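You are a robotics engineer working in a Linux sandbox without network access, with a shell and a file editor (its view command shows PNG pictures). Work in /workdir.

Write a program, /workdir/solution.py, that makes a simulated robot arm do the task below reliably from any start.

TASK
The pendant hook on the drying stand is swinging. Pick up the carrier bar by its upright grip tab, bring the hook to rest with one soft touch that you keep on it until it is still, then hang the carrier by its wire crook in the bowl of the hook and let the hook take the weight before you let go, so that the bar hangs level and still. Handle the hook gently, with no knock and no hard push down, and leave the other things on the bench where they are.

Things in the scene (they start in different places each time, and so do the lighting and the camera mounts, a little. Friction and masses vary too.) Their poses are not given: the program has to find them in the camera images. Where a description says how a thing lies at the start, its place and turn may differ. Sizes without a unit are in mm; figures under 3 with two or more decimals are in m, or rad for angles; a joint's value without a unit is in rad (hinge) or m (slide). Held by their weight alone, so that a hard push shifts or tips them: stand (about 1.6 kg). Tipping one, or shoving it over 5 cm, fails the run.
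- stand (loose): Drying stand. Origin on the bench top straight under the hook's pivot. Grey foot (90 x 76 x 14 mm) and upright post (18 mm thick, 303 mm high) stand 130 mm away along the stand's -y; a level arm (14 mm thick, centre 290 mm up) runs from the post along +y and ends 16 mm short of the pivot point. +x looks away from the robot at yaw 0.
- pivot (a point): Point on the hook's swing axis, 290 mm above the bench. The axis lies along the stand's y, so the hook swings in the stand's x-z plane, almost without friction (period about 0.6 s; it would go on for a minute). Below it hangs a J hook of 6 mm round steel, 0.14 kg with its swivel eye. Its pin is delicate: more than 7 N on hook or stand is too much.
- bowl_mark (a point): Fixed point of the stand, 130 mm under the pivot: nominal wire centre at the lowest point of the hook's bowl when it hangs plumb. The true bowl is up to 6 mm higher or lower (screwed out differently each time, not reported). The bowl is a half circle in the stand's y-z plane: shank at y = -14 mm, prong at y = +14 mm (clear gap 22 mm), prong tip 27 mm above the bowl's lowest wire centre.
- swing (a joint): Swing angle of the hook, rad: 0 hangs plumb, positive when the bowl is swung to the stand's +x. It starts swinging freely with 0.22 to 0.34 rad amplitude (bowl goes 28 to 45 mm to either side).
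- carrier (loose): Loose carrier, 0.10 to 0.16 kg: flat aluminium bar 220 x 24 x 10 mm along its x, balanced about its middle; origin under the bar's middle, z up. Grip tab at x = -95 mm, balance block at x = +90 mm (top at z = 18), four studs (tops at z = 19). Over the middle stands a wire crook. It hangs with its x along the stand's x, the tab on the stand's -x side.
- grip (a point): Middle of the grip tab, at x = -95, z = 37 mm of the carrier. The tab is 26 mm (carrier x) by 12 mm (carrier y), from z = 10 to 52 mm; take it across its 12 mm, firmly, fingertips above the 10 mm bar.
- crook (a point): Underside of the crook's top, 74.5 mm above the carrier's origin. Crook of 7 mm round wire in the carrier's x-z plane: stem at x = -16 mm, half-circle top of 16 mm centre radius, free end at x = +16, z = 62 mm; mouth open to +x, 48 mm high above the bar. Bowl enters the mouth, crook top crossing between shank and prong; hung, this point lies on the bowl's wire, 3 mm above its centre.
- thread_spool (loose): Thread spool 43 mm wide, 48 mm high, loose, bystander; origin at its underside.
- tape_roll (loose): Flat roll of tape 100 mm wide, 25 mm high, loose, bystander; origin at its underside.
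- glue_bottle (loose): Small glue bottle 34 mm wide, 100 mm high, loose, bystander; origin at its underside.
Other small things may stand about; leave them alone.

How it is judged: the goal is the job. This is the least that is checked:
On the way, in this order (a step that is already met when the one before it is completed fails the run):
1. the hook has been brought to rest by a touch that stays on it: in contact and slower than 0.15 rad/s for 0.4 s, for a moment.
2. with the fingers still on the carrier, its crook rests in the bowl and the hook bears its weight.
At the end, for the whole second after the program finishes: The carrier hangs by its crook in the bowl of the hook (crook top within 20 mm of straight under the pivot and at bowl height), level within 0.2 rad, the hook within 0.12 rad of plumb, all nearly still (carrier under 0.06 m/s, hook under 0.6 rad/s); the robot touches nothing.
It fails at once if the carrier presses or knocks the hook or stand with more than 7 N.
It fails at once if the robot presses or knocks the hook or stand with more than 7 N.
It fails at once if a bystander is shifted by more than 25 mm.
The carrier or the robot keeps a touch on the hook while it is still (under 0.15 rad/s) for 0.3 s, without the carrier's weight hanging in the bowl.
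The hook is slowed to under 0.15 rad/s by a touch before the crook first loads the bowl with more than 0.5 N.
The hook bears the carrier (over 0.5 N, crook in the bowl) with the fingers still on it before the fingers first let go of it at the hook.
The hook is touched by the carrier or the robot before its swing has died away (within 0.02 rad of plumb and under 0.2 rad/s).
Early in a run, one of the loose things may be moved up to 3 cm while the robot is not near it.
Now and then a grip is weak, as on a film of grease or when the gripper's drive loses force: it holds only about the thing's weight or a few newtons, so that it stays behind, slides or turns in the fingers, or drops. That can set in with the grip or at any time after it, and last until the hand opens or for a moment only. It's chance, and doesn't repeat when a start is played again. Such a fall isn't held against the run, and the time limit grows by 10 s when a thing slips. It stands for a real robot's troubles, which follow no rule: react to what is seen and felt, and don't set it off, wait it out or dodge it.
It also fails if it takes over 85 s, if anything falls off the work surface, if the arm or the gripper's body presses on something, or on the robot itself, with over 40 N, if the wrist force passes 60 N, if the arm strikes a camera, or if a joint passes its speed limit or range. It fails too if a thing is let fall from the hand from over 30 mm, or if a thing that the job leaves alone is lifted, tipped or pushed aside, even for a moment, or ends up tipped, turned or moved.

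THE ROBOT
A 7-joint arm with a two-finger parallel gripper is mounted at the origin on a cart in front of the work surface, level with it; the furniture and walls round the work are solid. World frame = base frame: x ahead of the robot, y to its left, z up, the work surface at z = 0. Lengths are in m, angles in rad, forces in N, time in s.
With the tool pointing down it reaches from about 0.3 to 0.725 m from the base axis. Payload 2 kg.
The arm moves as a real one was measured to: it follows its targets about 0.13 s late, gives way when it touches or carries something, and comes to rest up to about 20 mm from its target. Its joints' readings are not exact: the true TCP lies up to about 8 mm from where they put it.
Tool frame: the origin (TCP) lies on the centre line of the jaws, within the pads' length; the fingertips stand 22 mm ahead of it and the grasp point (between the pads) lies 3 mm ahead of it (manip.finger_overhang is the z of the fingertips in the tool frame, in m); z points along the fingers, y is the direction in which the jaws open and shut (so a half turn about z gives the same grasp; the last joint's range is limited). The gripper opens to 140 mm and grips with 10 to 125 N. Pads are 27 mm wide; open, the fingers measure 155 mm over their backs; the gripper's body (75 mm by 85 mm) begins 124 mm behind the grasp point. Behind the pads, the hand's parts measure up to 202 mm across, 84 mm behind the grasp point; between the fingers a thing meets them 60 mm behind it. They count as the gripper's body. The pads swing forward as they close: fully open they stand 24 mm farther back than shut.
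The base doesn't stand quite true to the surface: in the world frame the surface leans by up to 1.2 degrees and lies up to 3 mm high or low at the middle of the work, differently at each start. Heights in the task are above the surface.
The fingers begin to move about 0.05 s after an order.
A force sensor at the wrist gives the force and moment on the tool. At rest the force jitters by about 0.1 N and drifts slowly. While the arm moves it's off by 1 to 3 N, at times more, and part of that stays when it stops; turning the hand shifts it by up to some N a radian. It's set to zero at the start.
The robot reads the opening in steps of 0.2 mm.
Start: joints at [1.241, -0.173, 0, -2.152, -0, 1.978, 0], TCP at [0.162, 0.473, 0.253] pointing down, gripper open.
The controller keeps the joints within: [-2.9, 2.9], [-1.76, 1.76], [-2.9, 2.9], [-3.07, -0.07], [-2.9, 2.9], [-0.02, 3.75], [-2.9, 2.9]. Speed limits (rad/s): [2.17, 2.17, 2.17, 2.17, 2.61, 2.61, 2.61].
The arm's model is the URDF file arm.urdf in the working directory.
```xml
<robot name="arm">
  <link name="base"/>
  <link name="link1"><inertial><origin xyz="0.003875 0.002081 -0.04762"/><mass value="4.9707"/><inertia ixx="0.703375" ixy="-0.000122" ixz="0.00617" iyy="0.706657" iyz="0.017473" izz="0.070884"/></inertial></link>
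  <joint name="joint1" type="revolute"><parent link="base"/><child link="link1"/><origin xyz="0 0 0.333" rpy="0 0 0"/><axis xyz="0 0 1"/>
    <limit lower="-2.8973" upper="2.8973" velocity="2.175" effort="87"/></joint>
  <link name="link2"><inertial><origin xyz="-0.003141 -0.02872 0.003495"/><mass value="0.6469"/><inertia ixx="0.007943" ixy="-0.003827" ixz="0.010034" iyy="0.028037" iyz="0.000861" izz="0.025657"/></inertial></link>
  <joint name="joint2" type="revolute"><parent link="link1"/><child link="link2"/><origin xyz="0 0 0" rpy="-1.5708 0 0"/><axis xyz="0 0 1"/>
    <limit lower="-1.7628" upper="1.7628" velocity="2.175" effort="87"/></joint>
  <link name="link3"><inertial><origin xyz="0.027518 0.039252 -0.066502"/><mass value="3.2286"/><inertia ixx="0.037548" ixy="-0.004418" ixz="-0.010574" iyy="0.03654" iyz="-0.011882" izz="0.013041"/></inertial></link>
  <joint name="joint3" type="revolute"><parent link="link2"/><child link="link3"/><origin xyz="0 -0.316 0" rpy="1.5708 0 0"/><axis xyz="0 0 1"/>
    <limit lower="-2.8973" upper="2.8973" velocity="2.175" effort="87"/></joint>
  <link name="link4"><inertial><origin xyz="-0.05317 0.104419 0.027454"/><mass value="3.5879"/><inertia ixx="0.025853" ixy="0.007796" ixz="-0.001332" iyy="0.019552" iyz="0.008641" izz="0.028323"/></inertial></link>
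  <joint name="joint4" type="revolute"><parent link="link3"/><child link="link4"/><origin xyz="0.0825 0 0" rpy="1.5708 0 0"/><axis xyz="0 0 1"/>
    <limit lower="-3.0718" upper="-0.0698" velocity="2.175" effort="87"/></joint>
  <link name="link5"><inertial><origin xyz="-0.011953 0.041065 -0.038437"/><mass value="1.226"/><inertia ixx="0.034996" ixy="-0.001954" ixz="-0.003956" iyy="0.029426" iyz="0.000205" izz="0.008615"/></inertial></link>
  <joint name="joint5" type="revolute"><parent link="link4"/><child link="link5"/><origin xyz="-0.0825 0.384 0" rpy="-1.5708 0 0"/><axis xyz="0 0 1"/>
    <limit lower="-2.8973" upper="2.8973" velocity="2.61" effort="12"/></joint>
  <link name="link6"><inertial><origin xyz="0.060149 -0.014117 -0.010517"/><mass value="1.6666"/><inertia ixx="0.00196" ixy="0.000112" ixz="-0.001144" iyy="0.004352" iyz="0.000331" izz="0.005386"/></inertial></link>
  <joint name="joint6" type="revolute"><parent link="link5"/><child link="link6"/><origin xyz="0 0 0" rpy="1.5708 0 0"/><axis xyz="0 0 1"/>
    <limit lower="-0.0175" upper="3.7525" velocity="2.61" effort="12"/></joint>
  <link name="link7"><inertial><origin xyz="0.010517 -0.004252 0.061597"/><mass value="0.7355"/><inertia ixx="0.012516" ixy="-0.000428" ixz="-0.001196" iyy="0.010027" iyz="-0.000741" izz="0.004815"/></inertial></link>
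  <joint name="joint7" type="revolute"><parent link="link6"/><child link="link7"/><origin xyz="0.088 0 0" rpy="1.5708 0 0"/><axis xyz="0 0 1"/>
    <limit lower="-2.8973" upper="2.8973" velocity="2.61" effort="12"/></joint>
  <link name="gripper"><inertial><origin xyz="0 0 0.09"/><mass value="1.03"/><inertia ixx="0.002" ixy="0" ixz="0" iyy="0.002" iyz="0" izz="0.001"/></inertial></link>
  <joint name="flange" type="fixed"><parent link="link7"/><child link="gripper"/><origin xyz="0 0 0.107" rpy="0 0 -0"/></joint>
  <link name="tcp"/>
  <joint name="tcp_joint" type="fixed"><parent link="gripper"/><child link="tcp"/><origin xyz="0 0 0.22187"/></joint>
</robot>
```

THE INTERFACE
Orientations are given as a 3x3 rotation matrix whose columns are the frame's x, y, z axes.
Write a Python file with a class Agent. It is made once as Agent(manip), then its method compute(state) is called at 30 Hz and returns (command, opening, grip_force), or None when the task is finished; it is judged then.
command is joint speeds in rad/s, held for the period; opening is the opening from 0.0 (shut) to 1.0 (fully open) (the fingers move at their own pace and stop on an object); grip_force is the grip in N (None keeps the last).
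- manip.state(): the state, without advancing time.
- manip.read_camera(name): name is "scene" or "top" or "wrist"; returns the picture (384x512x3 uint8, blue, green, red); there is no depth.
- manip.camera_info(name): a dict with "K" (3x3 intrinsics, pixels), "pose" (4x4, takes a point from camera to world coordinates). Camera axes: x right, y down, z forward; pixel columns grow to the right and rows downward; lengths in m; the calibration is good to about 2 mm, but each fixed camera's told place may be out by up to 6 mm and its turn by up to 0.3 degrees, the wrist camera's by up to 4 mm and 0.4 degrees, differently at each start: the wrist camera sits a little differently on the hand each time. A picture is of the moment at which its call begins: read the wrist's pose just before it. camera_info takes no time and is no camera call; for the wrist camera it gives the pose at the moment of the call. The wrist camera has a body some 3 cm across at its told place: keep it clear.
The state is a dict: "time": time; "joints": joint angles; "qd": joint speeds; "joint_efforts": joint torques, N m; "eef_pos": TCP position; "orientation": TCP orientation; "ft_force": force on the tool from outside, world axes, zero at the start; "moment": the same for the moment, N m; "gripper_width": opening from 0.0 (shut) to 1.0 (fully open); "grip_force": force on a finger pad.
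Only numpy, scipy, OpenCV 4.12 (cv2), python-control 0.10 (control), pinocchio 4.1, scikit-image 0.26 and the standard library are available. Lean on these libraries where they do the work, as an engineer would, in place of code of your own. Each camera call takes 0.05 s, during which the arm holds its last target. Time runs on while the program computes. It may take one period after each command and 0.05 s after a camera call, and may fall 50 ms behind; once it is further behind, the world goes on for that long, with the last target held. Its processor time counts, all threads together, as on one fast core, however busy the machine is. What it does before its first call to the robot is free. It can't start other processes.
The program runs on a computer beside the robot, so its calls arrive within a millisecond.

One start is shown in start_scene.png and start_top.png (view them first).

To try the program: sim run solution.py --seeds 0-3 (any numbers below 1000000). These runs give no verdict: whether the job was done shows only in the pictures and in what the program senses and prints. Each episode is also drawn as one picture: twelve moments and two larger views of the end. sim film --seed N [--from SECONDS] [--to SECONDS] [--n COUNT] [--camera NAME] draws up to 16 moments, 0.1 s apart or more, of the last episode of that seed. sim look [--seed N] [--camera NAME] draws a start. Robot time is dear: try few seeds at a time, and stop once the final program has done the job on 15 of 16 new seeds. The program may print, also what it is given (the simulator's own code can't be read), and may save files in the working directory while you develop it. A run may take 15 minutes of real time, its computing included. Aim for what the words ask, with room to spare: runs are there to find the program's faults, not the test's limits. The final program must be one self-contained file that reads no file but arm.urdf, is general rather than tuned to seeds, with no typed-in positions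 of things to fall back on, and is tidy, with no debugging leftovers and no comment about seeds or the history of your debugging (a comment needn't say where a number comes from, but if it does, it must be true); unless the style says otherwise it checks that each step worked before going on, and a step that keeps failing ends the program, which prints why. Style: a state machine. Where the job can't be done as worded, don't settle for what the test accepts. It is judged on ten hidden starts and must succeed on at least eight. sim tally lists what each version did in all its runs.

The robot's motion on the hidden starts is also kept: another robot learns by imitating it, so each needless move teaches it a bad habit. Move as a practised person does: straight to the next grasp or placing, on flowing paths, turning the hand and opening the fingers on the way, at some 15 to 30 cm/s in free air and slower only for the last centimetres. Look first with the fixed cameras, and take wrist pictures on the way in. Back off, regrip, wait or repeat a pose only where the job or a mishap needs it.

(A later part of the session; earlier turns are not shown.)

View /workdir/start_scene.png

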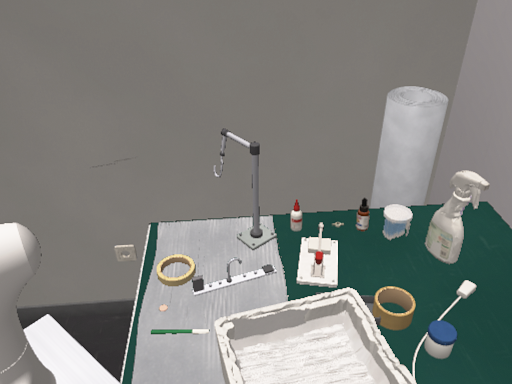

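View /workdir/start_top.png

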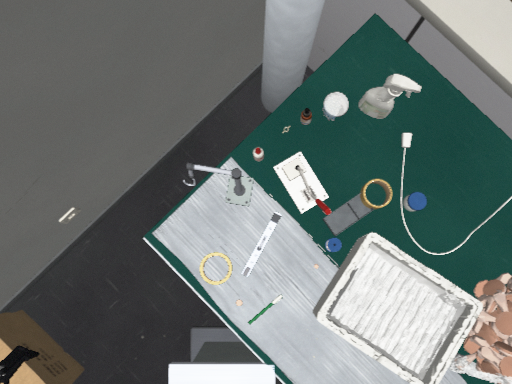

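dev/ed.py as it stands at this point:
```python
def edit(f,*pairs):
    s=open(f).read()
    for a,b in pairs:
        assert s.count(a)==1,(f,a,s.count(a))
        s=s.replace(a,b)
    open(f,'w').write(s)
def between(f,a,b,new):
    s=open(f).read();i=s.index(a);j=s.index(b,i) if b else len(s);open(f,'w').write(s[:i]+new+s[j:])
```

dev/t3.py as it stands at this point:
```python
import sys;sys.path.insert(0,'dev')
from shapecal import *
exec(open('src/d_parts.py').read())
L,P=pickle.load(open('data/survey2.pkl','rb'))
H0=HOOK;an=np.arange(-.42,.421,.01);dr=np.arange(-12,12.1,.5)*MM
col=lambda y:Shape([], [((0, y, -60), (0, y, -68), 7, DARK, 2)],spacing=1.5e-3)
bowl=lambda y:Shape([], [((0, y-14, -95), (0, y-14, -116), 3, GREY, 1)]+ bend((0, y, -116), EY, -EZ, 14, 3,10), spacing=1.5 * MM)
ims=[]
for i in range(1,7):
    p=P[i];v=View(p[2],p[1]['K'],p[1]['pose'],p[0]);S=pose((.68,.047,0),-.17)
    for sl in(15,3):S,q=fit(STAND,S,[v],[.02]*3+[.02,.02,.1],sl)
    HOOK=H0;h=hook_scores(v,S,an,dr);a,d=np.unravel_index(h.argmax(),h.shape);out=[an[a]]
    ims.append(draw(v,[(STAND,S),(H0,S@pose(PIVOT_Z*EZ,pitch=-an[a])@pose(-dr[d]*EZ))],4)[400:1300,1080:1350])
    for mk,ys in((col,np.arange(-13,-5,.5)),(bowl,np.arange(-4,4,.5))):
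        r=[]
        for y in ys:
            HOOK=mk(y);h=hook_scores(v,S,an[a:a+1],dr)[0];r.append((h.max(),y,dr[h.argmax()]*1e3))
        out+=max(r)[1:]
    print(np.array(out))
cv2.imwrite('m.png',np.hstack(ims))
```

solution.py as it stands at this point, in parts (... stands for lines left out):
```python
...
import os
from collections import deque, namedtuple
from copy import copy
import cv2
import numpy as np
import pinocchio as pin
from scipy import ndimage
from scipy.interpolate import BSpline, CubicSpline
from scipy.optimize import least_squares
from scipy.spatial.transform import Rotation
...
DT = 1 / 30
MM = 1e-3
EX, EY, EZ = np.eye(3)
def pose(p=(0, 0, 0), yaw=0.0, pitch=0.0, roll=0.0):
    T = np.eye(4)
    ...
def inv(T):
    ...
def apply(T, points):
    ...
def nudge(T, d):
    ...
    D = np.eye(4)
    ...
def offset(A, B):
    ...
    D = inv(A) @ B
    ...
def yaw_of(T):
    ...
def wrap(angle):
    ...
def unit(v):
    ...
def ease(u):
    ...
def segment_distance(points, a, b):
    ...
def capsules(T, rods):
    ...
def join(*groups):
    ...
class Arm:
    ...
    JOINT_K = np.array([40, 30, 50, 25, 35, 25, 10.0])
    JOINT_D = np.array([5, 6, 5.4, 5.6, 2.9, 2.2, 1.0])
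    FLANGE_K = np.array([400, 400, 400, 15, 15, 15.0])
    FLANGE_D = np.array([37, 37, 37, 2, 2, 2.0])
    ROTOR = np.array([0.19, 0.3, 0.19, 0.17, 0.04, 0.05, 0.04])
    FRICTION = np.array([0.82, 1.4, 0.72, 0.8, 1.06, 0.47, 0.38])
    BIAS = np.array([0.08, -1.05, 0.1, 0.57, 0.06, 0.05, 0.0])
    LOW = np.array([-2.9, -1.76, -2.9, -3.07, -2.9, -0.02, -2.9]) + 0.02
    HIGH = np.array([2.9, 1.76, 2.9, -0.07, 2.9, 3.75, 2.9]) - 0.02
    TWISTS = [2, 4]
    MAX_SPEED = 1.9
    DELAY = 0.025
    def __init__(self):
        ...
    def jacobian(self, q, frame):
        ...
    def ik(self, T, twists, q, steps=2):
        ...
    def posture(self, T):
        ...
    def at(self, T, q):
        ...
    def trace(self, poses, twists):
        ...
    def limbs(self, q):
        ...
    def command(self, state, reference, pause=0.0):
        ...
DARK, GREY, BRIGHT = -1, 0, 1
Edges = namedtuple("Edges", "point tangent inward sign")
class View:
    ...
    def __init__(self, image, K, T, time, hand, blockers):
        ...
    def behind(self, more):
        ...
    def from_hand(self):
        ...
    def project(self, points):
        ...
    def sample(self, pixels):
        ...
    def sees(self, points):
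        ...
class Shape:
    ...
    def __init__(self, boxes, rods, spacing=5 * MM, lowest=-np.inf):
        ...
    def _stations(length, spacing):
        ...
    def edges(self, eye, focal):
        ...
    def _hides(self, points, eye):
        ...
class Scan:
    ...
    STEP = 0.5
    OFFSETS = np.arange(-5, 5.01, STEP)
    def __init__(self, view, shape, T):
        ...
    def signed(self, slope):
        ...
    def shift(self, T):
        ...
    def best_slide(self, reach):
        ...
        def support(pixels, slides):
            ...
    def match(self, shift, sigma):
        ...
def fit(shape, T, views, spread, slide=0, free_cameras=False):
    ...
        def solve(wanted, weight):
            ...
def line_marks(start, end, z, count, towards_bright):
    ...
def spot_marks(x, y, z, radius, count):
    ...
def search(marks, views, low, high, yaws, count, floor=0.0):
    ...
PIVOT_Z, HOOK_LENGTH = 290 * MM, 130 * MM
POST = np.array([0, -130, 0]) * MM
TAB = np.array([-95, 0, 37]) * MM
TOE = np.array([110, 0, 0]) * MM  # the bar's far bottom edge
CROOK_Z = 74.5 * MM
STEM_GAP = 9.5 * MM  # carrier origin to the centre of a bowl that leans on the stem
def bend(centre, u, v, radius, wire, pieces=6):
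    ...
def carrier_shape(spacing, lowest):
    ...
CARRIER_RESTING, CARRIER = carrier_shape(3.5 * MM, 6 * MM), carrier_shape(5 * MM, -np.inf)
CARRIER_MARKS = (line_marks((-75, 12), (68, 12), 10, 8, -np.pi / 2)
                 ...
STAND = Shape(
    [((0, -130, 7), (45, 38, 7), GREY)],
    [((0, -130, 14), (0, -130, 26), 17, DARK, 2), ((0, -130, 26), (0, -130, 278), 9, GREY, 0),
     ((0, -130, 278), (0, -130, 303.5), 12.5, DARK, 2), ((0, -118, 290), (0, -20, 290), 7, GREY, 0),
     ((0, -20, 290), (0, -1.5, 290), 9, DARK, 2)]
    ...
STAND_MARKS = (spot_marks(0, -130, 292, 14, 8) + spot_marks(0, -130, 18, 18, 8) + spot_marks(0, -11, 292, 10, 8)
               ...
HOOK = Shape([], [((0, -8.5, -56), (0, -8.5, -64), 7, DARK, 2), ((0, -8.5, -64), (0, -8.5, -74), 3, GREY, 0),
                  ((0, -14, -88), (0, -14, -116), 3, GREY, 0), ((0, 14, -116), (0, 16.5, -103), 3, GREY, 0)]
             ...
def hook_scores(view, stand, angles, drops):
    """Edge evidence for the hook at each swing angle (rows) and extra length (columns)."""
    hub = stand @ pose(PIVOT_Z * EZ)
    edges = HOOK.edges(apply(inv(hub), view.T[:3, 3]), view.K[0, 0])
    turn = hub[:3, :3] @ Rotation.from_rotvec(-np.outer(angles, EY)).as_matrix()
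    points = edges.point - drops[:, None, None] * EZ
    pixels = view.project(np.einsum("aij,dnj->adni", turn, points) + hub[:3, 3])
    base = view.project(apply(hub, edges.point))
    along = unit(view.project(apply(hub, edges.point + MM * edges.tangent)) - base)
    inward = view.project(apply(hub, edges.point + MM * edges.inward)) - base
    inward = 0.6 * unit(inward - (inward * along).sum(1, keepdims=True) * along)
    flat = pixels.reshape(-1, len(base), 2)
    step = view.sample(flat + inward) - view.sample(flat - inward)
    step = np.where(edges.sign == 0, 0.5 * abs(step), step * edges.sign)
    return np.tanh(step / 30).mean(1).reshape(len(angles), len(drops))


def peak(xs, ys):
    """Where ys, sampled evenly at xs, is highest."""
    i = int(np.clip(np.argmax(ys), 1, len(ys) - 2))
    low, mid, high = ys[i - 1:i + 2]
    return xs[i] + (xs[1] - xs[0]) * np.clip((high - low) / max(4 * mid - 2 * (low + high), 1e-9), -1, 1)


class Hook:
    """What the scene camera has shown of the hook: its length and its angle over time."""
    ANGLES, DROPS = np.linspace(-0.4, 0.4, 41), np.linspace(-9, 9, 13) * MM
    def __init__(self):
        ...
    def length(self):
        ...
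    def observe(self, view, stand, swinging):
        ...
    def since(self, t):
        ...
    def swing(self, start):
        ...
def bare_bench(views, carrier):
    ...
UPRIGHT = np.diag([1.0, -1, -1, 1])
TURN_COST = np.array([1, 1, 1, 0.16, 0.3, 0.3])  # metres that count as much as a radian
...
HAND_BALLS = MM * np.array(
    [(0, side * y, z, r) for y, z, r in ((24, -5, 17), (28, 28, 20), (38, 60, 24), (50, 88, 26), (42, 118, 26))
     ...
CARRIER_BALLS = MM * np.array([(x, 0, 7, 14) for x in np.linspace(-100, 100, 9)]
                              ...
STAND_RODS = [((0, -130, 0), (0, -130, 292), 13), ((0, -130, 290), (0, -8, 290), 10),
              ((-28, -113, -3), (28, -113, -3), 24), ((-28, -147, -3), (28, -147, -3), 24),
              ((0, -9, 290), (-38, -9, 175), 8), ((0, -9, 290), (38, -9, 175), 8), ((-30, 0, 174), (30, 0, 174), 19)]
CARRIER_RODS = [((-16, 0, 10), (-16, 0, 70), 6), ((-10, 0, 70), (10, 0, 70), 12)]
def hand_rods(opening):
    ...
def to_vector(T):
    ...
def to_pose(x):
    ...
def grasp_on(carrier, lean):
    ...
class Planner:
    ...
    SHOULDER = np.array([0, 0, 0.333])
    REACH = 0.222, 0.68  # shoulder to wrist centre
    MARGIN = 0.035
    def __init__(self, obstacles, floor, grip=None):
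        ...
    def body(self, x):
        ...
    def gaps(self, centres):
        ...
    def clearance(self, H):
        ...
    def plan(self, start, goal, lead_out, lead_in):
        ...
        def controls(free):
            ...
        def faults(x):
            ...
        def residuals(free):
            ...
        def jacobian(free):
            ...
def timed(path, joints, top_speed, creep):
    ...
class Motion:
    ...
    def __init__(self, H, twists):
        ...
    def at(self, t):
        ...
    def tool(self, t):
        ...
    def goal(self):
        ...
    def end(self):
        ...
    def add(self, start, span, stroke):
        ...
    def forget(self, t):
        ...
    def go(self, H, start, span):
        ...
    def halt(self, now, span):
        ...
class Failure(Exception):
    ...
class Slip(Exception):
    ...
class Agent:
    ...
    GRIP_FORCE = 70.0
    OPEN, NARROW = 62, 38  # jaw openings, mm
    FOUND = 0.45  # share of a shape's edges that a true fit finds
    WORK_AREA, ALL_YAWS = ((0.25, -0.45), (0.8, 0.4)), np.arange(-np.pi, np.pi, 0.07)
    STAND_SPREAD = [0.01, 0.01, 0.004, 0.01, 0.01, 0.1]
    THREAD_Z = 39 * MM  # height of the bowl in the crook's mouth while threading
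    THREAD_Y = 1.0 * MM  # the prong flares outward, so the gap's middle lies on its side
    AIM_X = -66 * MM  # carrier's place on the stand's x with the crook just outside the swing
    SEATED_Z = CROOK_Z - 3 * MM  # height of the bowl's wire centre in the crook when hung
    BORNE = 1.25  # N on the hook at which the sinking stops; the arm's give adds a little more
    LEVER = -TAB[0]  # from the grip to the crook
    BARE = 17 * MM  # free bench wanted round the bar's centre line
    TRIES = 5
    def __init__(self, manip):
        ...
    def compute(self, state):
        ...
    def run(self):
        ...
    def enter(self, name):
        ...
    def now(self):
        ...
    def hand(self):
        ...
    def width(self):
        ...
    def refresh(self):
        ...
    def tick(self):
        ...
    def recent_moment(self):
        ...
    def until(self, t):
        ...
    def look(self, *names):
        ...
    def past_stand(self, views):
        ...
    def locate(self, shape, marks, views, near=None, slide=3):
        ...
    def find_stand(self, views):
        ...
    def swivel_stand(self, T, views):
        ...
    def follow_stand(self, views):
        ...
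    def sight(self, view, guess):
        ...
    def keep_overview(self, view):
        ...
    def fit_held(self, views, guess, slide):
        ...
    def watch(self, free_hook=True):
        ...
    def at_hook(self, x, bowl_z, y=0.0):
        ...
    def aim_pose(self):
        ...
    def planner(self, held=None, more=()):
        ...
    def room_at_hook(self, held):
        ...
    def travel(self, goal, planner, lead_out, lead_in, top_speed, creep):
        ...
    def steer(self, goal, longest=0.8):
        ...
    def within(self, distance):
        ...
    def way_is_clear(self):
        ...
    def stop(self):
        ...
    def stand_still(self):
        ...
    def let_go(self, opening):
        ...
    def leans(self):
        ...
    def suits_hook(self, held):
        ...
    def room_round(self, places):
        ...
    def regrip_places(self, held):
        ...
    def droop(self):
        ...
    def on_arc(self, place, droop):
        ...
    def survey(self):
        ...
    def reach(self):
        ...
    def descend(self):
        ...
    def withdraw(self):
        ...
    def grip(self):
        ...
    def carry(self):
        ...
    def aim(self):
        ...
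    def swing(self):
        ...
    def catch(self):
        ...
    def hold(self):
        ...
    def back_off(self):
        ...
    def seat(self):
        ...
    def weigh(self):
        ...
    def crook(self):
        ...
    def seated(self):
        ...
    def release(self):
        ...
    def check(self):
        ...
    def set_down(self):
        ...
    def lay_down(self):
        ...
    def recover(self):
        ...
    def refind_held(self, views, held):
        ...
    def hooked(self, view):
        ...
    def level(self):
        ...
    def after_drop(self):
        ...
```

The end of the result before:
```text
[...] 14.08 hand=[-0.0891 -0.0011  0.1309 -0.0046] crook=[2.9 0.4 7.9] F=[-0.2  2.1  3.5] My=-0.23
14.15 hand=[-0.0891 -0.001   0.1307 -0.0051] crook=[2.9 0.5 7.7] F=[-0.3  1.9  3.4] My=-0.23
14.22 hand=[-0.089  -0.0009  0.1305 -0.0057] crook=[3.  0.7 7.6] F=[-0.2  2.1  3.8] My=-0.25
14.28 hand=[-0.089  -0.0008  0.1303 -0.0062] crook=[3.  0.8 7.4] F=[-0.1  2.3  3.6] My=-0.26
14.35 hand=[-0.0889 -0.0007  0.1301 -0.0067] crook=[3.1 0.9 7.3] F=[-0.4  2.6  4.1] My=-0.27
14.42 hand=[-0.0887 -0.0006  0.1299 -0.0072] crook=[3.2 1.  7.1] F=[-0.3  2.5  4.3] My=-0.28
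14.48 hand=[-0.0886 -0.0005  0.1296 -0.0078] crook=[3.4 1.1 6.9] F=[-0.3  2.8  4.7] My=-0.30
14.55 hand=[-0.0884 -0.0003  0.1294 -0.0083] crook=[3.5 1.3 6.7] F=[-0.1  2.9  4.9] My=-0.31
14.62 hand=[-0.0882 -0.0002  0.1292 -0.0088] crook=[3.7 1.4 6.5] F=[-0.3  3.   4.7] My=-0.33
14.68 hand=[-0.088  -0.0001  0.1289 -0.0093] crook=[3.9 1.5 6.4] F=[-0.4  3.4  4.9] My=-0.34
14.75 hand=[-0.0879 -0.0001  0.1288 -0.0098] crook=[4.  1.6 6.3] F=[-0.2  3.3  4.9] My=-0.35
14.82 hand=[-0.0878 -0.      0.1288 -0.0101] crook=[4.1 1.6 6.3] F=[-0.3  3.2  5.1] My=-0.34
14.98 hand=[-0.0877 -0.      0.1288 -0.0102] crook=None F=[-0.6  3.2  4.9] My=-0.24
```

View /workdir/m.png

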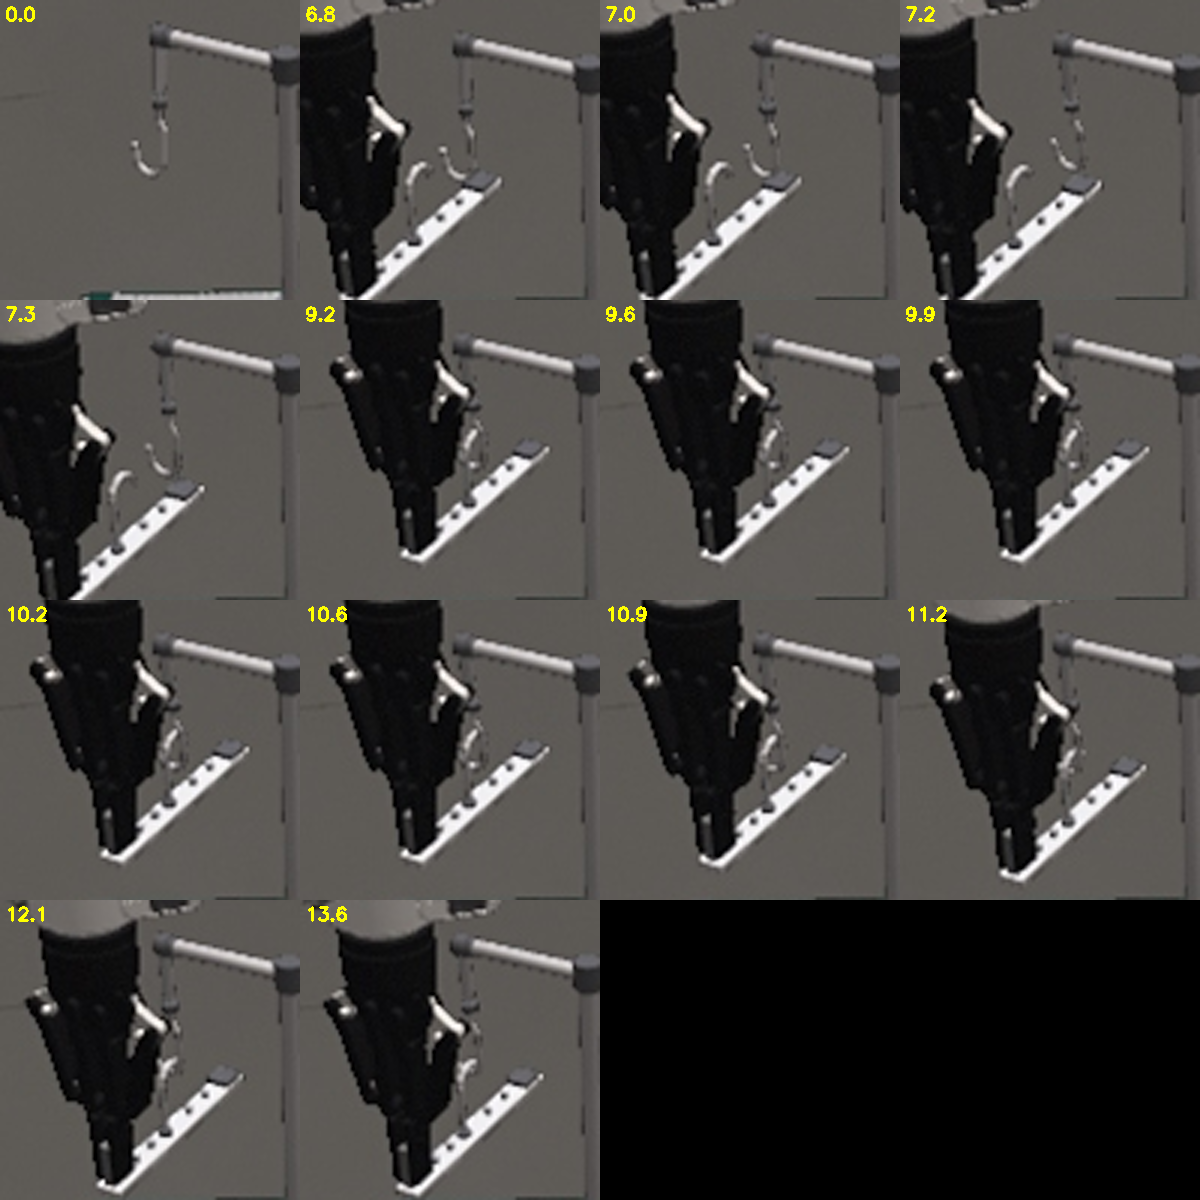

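```bash
cd /workdir && ls data | tr '\n' ' '; cat > dev/t12.py <<'P'
import pickle,numpy as np,cv2,glob,sys
sys.path.insert(0,'.')
import solution as S
np.set_printoptions(suppress=True,linewidth=220,precision=2)
def runs():
    for f in sorted(glob.glob('data/r*.pkl')):
        d=pickle.load(open(f,'rb'))
        names=[n for _,n in d['S']]
        if 'catch' not in names: continue
        tc=[t for t,n in d['S'] if n=='hold'][0]
        tr=[t for t,n in d['S'] if n=='release']
        true=np.nan
        if tr and 'level' not in names:
            l=[l for l in d['L'] if l['time']<tr[0] and l['held'] is not None][-1]
            H=S.pose(l['eef_pos']);H[:3,:3]=l['orientation'];H=H@S.UPRIGHT
            true=1000*(0.16-S.apply(S.inv(l['stand'])@H@l['held'],0.0715*S.EZ)[2])
        vs=[]
        for v in d['V']:
            if v[0]=='scene' and v[4]<tc-0.5 and any(abs(v[4]-t)<1e-6 for t,_ in d['track']):
                st=[l['stand'] for l in d['L'] if l['time']>=v[4] and l['stand'] is not None][0]
                T=v[3]
                if v[4]<0.1: T=[w[3] for w in d['V'] if w[0]=='scene'][1]
                vs.append((S.View(cv2.imdecode(v[1],1),v[2],T,v[4],v[5],v[6]),st))
        yield f,true,d['drop']*1000,vs
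if __name__=='__main__':
  for f,true,est,vs in runs():
    ev=sum(S.hook_scores(v,st,S.Hook.ANGLES,S.Hook.DROPS).max(0) for v,st in vs)/len(vs)
    print(f[6:-4].rjust(5),len(vs),f'true {true:5.1f} est {est:5.1f}',ev)
P
python3 dev/t12.py
```

```text
poses.pkl r0.pkl r1.pkl r10.pkl r11.pkl r12.pkl r13.pkl r14.pkl r15.pkl r16.pkl r17.pkl r18.pkl r19.pkl r2.pkl r20.pkl r2013.pkl r21.pkl r22.pkl r23.pkl r24.pkl r28.pkl r3.pkl r4.pkl r5.pkl r50.pkl r54.pkl r59.pkl r6.pkl r7.pkl r8.pkl r9.pkl s0.pkl s1.pkl s10.pkl s11.pkl s2.pkl s28.pkl s3.pkl s37.pkl s4.pkl s5.pkl s50.pkl s54.pkl s59.pkl s6.pkl s7.pkl s8.pkl s9.pkl survey.pkl survey2.pkl top_100.png top_101.png top_102.png top_103.png top_104.png top_105.png top_106.png top_107.png top_108.png top_109.png top_110.png top_111.png top_112.png top_113.png top_114.png top_115.png top_116.png top_117.png top_118.png top_119.png top_12.png top_120.png top_121.png top_122.png top_123.png top_124.png top_125.png top_126.png top_127.png top_128.png top_129.png top_13.png top_130.png top_131.png top_132.png top_133.png top_134.png top_135.png top_136.png top_137.png top_138.png top_139.png top_14.png top_140.png top_141.png top_142.png top_143.png top_144.png top_145.png top_146.png top_147.png top_148.png top_149.png top_15.png top_150.png top_151.png top_152.png top_153.png top_154.png top_155.png top_16.png top_17.png top_18.png top_19.png top_20.png top_21.png top_22.png top_23.png top_24.png top_25.png top_26.png top_27.png top_28.png top_29.png top_30.png top_31.png top_32.png top_33.png top_34.png top_35.png top_36.png top_37.png top_38.png top_39.png top_40.png top_41.png top_42.png top_43.png top_44.png top_45.png top_46.png top_47.png top_48.png top_49.png top_50.png top_51.png top_52.png top_53.png top_54.png top_55.png top_56.png top_57.png top_58.png top_59.png top_60.png top_61.png top_62.png top_63.png top_64.png top_65.png top_66.png top_67.png top_68.png top_69.png top_70.png top_71.png top_72.png top_73.png top_74.png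 top_75.png top_76.png top_77.png top_78.png top_79.png top_80.png top_81.png top_82.png top_83.png top_84.png top_85.png top_86.png top_87.png top_88.png top_89.png top_90.png top_91.png top_92.png top_93.png top_94.png top_95.png top_96.png top_97.png top_98.png top_99.png     0 8 true  -5.3 est  -5.7 [0.28 0.33 0.34 0.34 0.31 0.29 0.27 0.26 0.23 0.19 0.15 0.1  0.08]
    1 8 true   5.2 est   4.9 [0.17 0.17 0.16 0.14 0.14 0.16 0.21 0.3  0.36 0.39 0.38 0.35 0.3 ]
   10 9 true   0.1 est  -0.6 [0.2  0.21 0.23 0.27 0.34 0.38 0.38 0.36 0.32 0.29 0.28 0.26 0.22]
   11 11 true  -5.0 est  -5.2 [0.34 0.38 0.4  0.4  0.38 0.35 0.34 0.34 0.33 0.3  0.26 0.23 0.2 ]
   12 9 true  -2.6 est  -3.5 [0.19 0.24 0.31 0.34 0.35 0.33 0.3  0.28 0.28 0.28 0.25 0.21 0.15]
   13 10 true   5.6 est   4.8 [0.13 0.13 0.12 0.12 0.14 0.18 0.25 0.33 0.38 0.4  0.39 0.36 0.32]
   14 10 true  -1.0 est  -0.7 [0.18 0.22 0.26 0.33 0.37 0.39 0.39 0.36 0.31 0.28 0.26 0.26 0.23]
   15 8 true   nan est  -1.9 [0.23 0.28 0.36 0.4  0.43 0.44 0.41 0.37 0.34 0.33 0.29 0.24 0.18]
   16 9 true   nan est  -6.2 [0.33 0.36 0.37 0.35 0.34 0.32 0.31 0.31 0.28 0.22 0.15 0.12 0.13]
   17 12 true  -0.5 est  -1.0 [0.21 0.24 0.31 0.37 0.42 0.44 0.43 0.4  0.35 0.33 0.31 0.28 0.23]
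   18 8 true   0.2 est   0.6 [0.2  0.2  0.22 0.26 0.34 0.4  0.42 0.42 0.4  0.37 0.35 0.34 0.3 ]
   19 8 true   nan est   1.6 [0.18 0.2  0.22 0.25 0.32 0.38 0.43 0.45 0.43 0.39 0.34 0.32 0.31]
    2 8 true  -2.5 est  -2.9 [0.19 0.26 0.35 0.39 0.4  0.4  0.38 0.34 0.32 0.3  0.28 0.23 0.18]
   20 10 true  -2.5 est  -2.2 [0.26 0.3  0.36 0.4  0.42 0.42 0.39 0.36 0.33 0.3  0.27 0.21 0.16]
 2013 10 true   nan est   9.0 [0.14 0.12 0.13 0.18 0.25 0.3  0.3  0.29 0.27 0.29 0.3  0.3  0.31]
   21 11 true   nan est   5.0 [0.18 0.17 0.16 0.16 0.17 0.2  0.25 0.32 0.38 0.41 0.4  0.37 0.34]
   22 13 true   4.9 est   4.3 [0.16 0.16 0.15 0.14 0.15 0.19 0.25 0.32 0.36 0.37 0.36 0.33 0.3 ]
   23 8 true   nan est  -2.3 [0.18 0.21 0.28 0.34 0.37 0.37 0.35 0.31 0.29 0.27 0.25 0.21 0.17]
Traceback (most recent call last):
  File "/workdir/dev/t12.py", line 26, in <module>
    for f,true,est,vs in runs():
                         ~~~~^^
  File "/workdir/dev/t12.py", line 10, in runs
    tc=[t for t,n in d['S'] if n=='hold'][0]
       ~~~~~~~~~~~~~~~~~~~~~~~~~~~~~~~~~~^^^
IndexError: list index out of range
```

```bash
cd /workdir && sed -i "s/if 'catch' not in names/if 'hold' not in names/" dev/t12.py && cat > dev/t13.py <<'P'
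import sys; sys.path.insert(0,'dev')
from t12 import *
from solution import *
R=list(runs())
def samples(view, stand, angles, drops):
    hub = stand @ pose(PIVOT_Z * EZ)
    edges = HOOK.edges(apply(inv(hub), view.T[:3, 3]), view.K[0, 0])
    turn = hub[:3, :3] @ Rotation.from_rotvec(-np.outer(angles, EY)).as_matrix()
    points = edges.point - drops[:, None, None] * EZ
    pixels = view.project(np.einsum("aij,dnj->adni", turn, points) + hub[:3, 3])
    base = view.project(apply(hub, edges.point))
    along = unit(view.project(apply(hub, edges.point + MM * edges.tangent)) - base)
    inward = view.project(apply(hub, edges.point + MM * edges.inward)) - base
    inward = unit(inward - (inward * along).sum(1, keepdims=True) * along)
    flat = pixels.reshape(-1, len(base), 2)
    return {k:view.sample(flat+k*inward) for k in (0.6,-0.6,-1,-2,-2.5,1)},edges.sign
def sg(step,sign,h=0.5): return np.where(sign==0,h*abs(step),step*sign)
V={'old':lambda s,g:np.tanh(sg(s[.6]-s[-.6],g)/30),
 's12':lambda s,g:np.tanh(sg(s[.6]-s[-.6],g)/12),
 's6':lambda s,g:np.tanh(sg(s[.6]-s[-.6],g)/6),
 'flat30':lambda s,g:np.tanh(sg(s[.6]-s[-.6],g)/30)-np.tanh(abs(s[-1]-s[-2])/60),
 'flat15':lambda s,g:np.tanh(sg(s[.6]-s[-.6],g)/15)-np.tanh(abs(s[-1]-s[-2])/30),
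 'flat15h':lambda s,g:np.tanh(sg(s[.6]-s[-.6],g)/15)-.5*np.tanh(abs(s[-1]-s[-2])/15),
 'flat8':lambda s,g:np.tanh(sg(s[.6]-s[-.6],g)/8)-.5*np.tanh(abs(s[-1]-s[-2])/8),
 'wide':lambda s,g:np.tanh(sg(s[1]-s[-1],g)/12)-.7*np.tanh(abs(s[-1]-s[-2])/12),
}
A,D=Hook.ANGLES,Hook.DROPS
out={k:[] for k in V}
for f,true,est,vs in R:
    if '2013' in f: true=-0.3
    SS=[samples(v,st,A,D) for v,st in vs]
    for k,fn in V.items():
        sc=[fn(*s).mean(1).reshape(len(A),len(D)) for s in SS]
        ev=np.mean([x.max(0) for x in sc],0); d=peak(D,ev)*1e3; j=ev.argmax()
        ref=est if np.isnan(true) else true
        near=abs(D*1e3-ref)<2; far=abs(D*1e3-ref)>4.5
        h=Hook(); h.track=[(v.time,peak(A,x[:,j])) for (v,_),x in zip(vs,sc)]
        t,a=h.since(h.track[-1][0]-3)
        res=min((np.std(a-(M:=np.c_[np.cos(w*t),np.sin(w*t)])@np.linalg.lstsq(M,a,rcond=None)[0]),np.hypot(*np.linalg.lstsq(M,a,rcond=None)[0])) for w in np.arange(9,12.5,.04))
        out[k].append((d-true,ev[near].max()-ev[far].max(),*res))
        if '2013' in f: print(k,ev,res)
for k,o in out.items():
    o=np.array(o); print(k.ljust(8),'err mean %.2f sd %.2f max %.2f | margin min %.3f 2nd %.3f med %.3f| res mean %.4f max %.4f'%(np.nanmean(o[:,0]),np.nanstd(o[:,0]),np.nanmax(abs(o[:,0])),*np.sort(o[:,1])[:2],np.median(o[:,1]),o[:,2].mean(),o[:,2].max()))
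P
python3 dev/t13.py
```

```text
old [0.14 0.12 0.13 0.18 0.25 0.3  0.3  0.29 0.27 0.29 0.3  0.3  0.31] (np.float64(0.0039028295277267443), np.float64(0.07687963691846422))
s12 [0.26 0.25 0.27 0.32 0.42 0.49 0.47 0.45 0.46 0.5  0.52 0.51 0.52] (np.float64(0.01623653501238581), np.float64(0.06266696366212983))
s6 [0.37 0.37 0.4  0.44 0.55 0.61 0.58 0.56 0.6  0.65 0.68 0.66 0.65] (np.float64(0.008700103692469043), np.float64(0.05318069077596624))
flat30 [0.05 0.05 0.06 0.09 0.18 0.24 0.25 0.23 0.2  0.19 0.19 0.2  0.21] (np.float64(0.001800918686343897), np.float64(0.08014160921282966))
flat15 [0.07 0.08 0.09 0.12 0.24 0.33 0.32 0.3  0.27 0.27 0.28 0.28 0.29] (np.float64(0.002107701629126387), np.float64(0.08580369691826899))
flat15h [0.1  0.1  0.11 0.15 0.26 0.34 0.33 0.31 0.29 0.3  0.32 0.31 0.33] (np.float64(0.0021185097076574155), np.float64(0.08590845379769256))
flat8 [0.14 0.15 0.16 0.19 0.31 0.39 0.37 0.35 0.35 0.39 0.42 0.4  0.4 ] (np.float64(0.015770875827020844), np.float64(0.0675065471240974))
wide [0.1  0.11 0.11 0.15 0.25 0.32 0.3  0.29 0.31 0.37 0.4  0.39 0.37] (np.float64(0.009514073881959512), np.float64(0.06843044670233664))
old      err mean 0.06 sd 2.00 max 9.30 | margin min -0.003 2nd 0.044 med 0.084| res mean 0.0053 max 0.0267
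s12      err mean 0.36 sd 1.48 max 6.51 | margin min -0.036 2nd 0.030 med 0.090| res mean 0.0061 max 0.0333
s6       err mean 0.85 sd 1.68 max 6.44 | margin min -0.066 2nd 0.012 med 0.078| res mean 0.0060 max 0.0338
flat30   err mean -0.26 sd 0.46 max 1.02 | margin min 0.039 2nd 0.042 med 0.119| res mean 0.0042 max 0.0286
flat15   err mean -0.02 sd 0.52 max 1.22 | margin min 0.038 2nd 0.041 med 0.142| res mean 0.0042 max 0.0288
flat15h  err mean 0.04 sd 0.57 max 1.38 | margin min 0.014 2nd 0.050 med 0.115| res mean 0.0049 max 0.0302
flat8    err mean 0.69 sd 1.40 max 6.43 | margin min -0.027 2nd 0.030 med 0.119| res mean 0.0056 max 0.0309
wide     err mean 1.00 sd 1.53 max 6.57 | margin min -0.076 2nd 0.011 med 0.082| res mean 0.0051 max 0.0295
```

```bash
cd /workdir && python3 - <<'P'
import sys; sys.path.insert(0,'dev')
from ed import *
edit('src/d_parts.py',
("    inward = 0.6 * unit(inward","    inward = unit(inward"),
("    step = view.sample(flat + inward) - view.sample(flat - inward)\n","    step = view.sample(flat + 0.6 * inward) - view.sample(flat - 0.6 * inward)\n"),
("    return np.tanh(step / 30).mean(1).reshape(len(angles), len(drops))",
"""    clutter = abs(view.sample(flat - inward) - view.sample(flat - 2 * inward))  # outside a true outline it is even
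    return (np.tanh(step / 15) - np.tanh(clutter / 30)).mean(1).reshape(len(angles), len(drops))"""),
("np.linspace(-9, 9, 13) * MM","np.linspace(-7.5, 7.5, 11) * MM"))
P
cat src/[a-f]_*.py > solution.py; cat > dev/t14.py <<'P'
import sys; sys.path.insert(0,'dev')
from t12 import *
from solution import *
for f,true,est,vs in runs():
    h=Hook()
    d=pickle.load(open(f,'rb'))
    for v,st in vs: h.observe(v,st,True)
    T=h.track[-1][0]; sw=h.swing(T-2.5)
    # still hook during hold
    th=[t for t,n in d['S'] if n=='hold'][-1]; g=Hook(); g.drop=h.drop
    for v in d['V']:
        if v[0]=='scene' and th<v[4]<th+0.9:
            l=[l for l in d['L'] if l['time']>=v[4]][0]
            g.observe(S.View(cv2.imdecode(v[1],1),v[2],v[3],v[4],v[5],v[6]),l['stand'],False)
    print(f[6:-4].rjust(5),f'true {true:5.1f} est {h.drop*1e3:5.1f} t={T:.1f} a0={h.track[0][1]:.2f}',None if sw is None else np.array(sw[:2]),np.array([a for _,a in g.track]),np.array([a for t,a in d['track'] if th<t<th+.9]))
P
python3 dev/t14.py
```

```text
    0 true  -5.3 est  -5.3 t=7.1 a0=-0.07 [ 0.15 10.48] [0.12 0.12 0.12 0.13 0.12] [0.12 0.12 0.12 0.12 0.12]
    1 true   5.2 est   5.3 t=6.7 a0=-0.17 [0.17 9.92] [0.12 0.12 0.11 0.11 0.11 0.11] [0.11 0.12 0.12]
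   10 true   0.1 est  -0.1 t=7.1 a0=-0.10 [ 0.16 10.2 ] [0.11 0.11 0.11 0.12 0.12 0.12] [0.11 0.11 0.11 0.12 0.11 0.12]
   11 true  -5.0 est  -4.7 t=13.3 a0=-0.04 None [0.09 0.09 0.09 0.09 0.09 0.09] [0.08 0.08 0.08 0.08 0.08 0.08]
   12 true  -2.6 est  -2.9 t=7.4 a0=-0.08 [ 0.08 10.4 ] [0.08 0.08 0.08 0.08 0.08 0.08] [0.08 0.08 0.08 0.08 0.08 0.08]
   13 true   5.6 est   5.0 t=9.2 a0=-0.14 [0.15 9.96] [0.12 0.12 0.12 0.11 0.11 0.11] [0.12 0.12 0.11 0.11 0.11 0.11]
   14 true  -1.0 est  -0.7 t=13.8 a0=-0.12 [ 0.14 10.16] [0.11 0.11 0.11 0.12 0.11 0.11] [0.1  0.1  0.1  0.11 0.11 0.1 ]
   15 true   nan est  -1.7 t=7.0 a0=-0.08 [ 0.16 10.28] [0.1 0.1 0.1 0.1 0.1 0.1] [0.1 0.1 0.1 0.1 0.1 0.1]
   16 true   nan est  -5.7 t=8.2 a0=-0.06 [ 0.18 10.44] [0.14 0.14 0.14 0.14 0.14 0.13] [0.14 0.14 0.14 0.14 0.14 0.14]
   17 true  -0.5 est  -1.0 t=17.9 a0=-0.10 [ 0.1  10.32] [0.08 0.08 0.08 0.08 0.08 0.08] [0.08 0.08 0.08 0.08 0.08 0.08]
   18 true   0.2 est   1.3 t=6.9 a0=-0.16 [ 0.23 10.16] [0.09 0.09 0.08 0.08 0.08 0.08] [0.08 0.08 0.08 0.08 0.08 0.08]
   19 true   nan est   2.0 t=7.4 a0=-0.13 [ 0.18 10.12] [0.17 0.17 0.17 0.17 0.17 0.17] [0.17 0.17 0.17 0.17 0.17 0.17]
    2 true  -2.5 est  -2.8 t=7.3 a0=-0.09 [ 0.18 10.2 ] [0.14 0.14 0.14 0.13 0.13] [0.14 0.14 0.14 0.13 0.13]
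   20 true  -2.5 est  -2.5 t=9.3 a0=-0.07 [ 0.07 10.56] [0.06 0.06 0.06 0.06 0.06 0.06] [0.06 0.06 0.06 0.06 0.06 0.06]
 2013 true   nan est  -0.9 t=7.5 a0=-0.14 [ 0.08 10.2 ] [] []
   21 true   nan est   5.0 t=8.2 a0=-0.20 [0.2  9.96] [0.16 0.15 0.2 ] [0.15 0.15]
   22 true   4.9 est   4.7 t=17.9 a0=-0.20 [ 0.06 10.  ] [0.08 0.08 0.08 0.08 0.08 0.08] [0.07 0.07 0.08 0.07 0.07 0.07]
   23 true   nan est  -1.8 t=7.2 a0=-0.12 [ 0.23 10.28] [0.17 0.17 0.16 0.2 ] [0.17 0.17 0.16 0.21]
   28 true  -1.3 est  -0.9 t=6.8 a0=-0.08 [ 0.13 10.32] [0.09 0.09 0.09 0.09 0.09 0.09] [0.09 0.09 0.09 0.09 0.09 0.09]
    3 true   2.6 est   2.1 t=6.9 a0=-0.12 [ 0.15 10.08] [0.12 0.12 0.12 0.12 0.12] [0.12 0.13 0.12 0.12 0.12]
    4 true  -4.7 est  -4.5 t=6.9 a0=-0.06 [ 0.15 10.44] [0.12 0.12 0.12 0.12 0.12] [0.12 0.12 0.12 0.12 0.12]
    5 true  -5.4 est  -6.2 t=7.4 a0=-0.08 [ 0.03 10.48] [0.08 0.08 0.08 0.08 0.08 0.08] [0.08 0.08 0.08 0.08 0.08 0.08]
   50 true   2.8 est   3.0 t=6.1 a0=-0.11 [ 0.16 10.  ] [0.12 0.12 0.12 0.12 0.12 0.12] [0.12 0.12 0.12 0.12 0.12 0.12]
   54 true  -5.7 est  -6.0 t=19.2 a0=-0.05 [ 0.09 10.44] [0.1 0.1 0.1 0.1 0.1 0.1] [0.1 0.1 0.1 0.1 0.1 0.1]
   59 true  -4.1 est  -2.9 t=7.7 a0=-0.06 [ 0.16 10.4 ] [0.13 0.12 0.13 0.12 0.12 0.12] [0.13 0.13 0.13 0.12 0.12 0.12]
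    6 true   6.1 est   5.7 t=6.5 a0=-0.21 [0.08 9.96] [0.08 0.08 0.08 0.08 0.08 0.08] [0.08 0.08 0.08 0.08 0.08 0.08]
    7 true   6.4 est   5.8 t=9.3 a0=-0.18 [0.18 9.96] [0.14 0.14 0.14 0.14 0.13 0.13] [0.14 0.14 0.14 0.14 0.13 0.13]
    8 true  -0.9 est  -1.1 t=7.7 a0=-0.12 [ 0.19 10.28] [0.15 0.15 0.14 0.13 0.14 0.13] [0.14 0.14 0.14 0.13 0.14 0.13]
    9 true  -6.1 est  -5.3 t=7.1 a0=-0.09 [ 0.15 10.24] [0.12 0.12 0.13 0.12 0.12 0.12] [0.11 0.11 0.12 0.11 0.11 0.11]
```

```bash
cd /workdir && cat > dev/t15.py <<'P'
import sys; sys.path.insert(0,'dev')
from t12 import *
from solution import *
rows=[]
for f,true,est,vs in runs():
    if f[6:-4] not in ('5','11','6','12','20','2013'): continue
    h=Hook(); d=pickle.load(open(f,'rb'))
    for v,st in vs: h.observe(v,st,True)
    print(f,' '.join(f"{t:.2f}:{a:.3f}" for t,a in h.track)); print('    old',' '.join(f"{t:.2f}:{a:.3f}" for t,a in d['track'][:len(vs)]))
    ims=[]
    for v,st in vs[:1]+vs[-7:]:
        p=v.project(apply(st,np.array([0,0,.21]))).astype(int)
        c=cv2.resize(v.image[p[1]-35:p[1]+35,p[0]-25:p[0]+25],None,fx=3,fy=3,interpolation=cv2.INTER_CUBIC); cv2.putText(c,f'{f[6:-4]} {v.time:.2f}',(5,14),0,.45,(0,255,255),1); ims.append(c)
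    rows.append(np.hstack(ims))
cv2.imwrite('m.png',np.vstack(rows))
P
python3 dev/t15.py
```

View /workdir/m.png

```text
data/r11.pkl 0.03:-0.041 8.69:0.081 11.38:0.079 11.74:0.005 12.11:0.060 12.47:-0.104 12.64:-0.002 12.81:0.108 12.97:-0.027 13.14:-0.093 13.31:0.065
    old 0.03:-0.041 8.69:0.085 11.38:0.049 11.74:0.021 12.11:0.060 12.47:-0.098 12.64:-0.001 12.81:0.111 12.97:-0.025 13.14:-0.085 13.31:0.064
data/r12.pkl 0.03:-0.076 5.83:0.077 6.20:-0.030 6.57:-0.015 6.73:-0.073 6.90:0.042 7.07:0.063 7.23:-0.056 7.40:-0.036
    old 0.03:-0.079 5.83:0.076 6.20:-0.031 6.57:-0.018 6.73:-0.076 6.90:0.040 7.07:0.061 7.23:-0.058 7.40:-0.038
data/r20.pkl 0.03:-0.072 7.38:-0.076 7.74:0.011 8.11:0.009 8.47:-0.079 8.64:-0.019 8.81:0.060 8.97:-0.012 9.14:-0.079 9.31:0.020
    old 0.03:-0.075 7.38:-0.045 7.74:0.014 8.11:0.055 8.47:-0.079 8.64:-0.053 8.81:0.074 8.97:-0.008 9.14:-0.077 9.31:0.019
data/r2013.pkl 0.03:-0.144 5.75:-0.031 6.12:-0.036 6.48:0.055 6.65:0.030 6.82:-0.091 6.98:-0.030 7.15:0.072 7.32:-0.007 7.48:-0.095
    old 0.03:-0.158 5.75:-0.058 6.12:-0.033 6.48:0.060 6.65:0.034 6.82:-0.046 6.98:0.007 7.15:0.111 7.32:0.025 7.48:-0.045
data/r5.pkl 0.03:-0.079 5.82:0.016 6.18:-0.007 6.55:-0.022 6.72:-0.030 6.88:0.019 7.05:0.003 7.22:-0.036 7.38:-0.009
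    old 0.03:-0.079 5.82:0.018 6.18:-0.007 6.55:-0.021 6.72:-0.028 6.88:0.019 7.05:0.005 7.22:-0.037 7.38:-0.008
data/r6.pkl 0.03:-0.212 5.11:-0.075 5.47:0.081 5.84:-0.067 6.04:0.065 6.21:0.034 6.38:-0.072 6.54:-0.021
    old 0.03:-0.215 5.11:-0.077 5.47:0.080 5.84:-0.071 6.04:0.064 6.21:0.033 6.38:-0.074 6.54:-0.024
```

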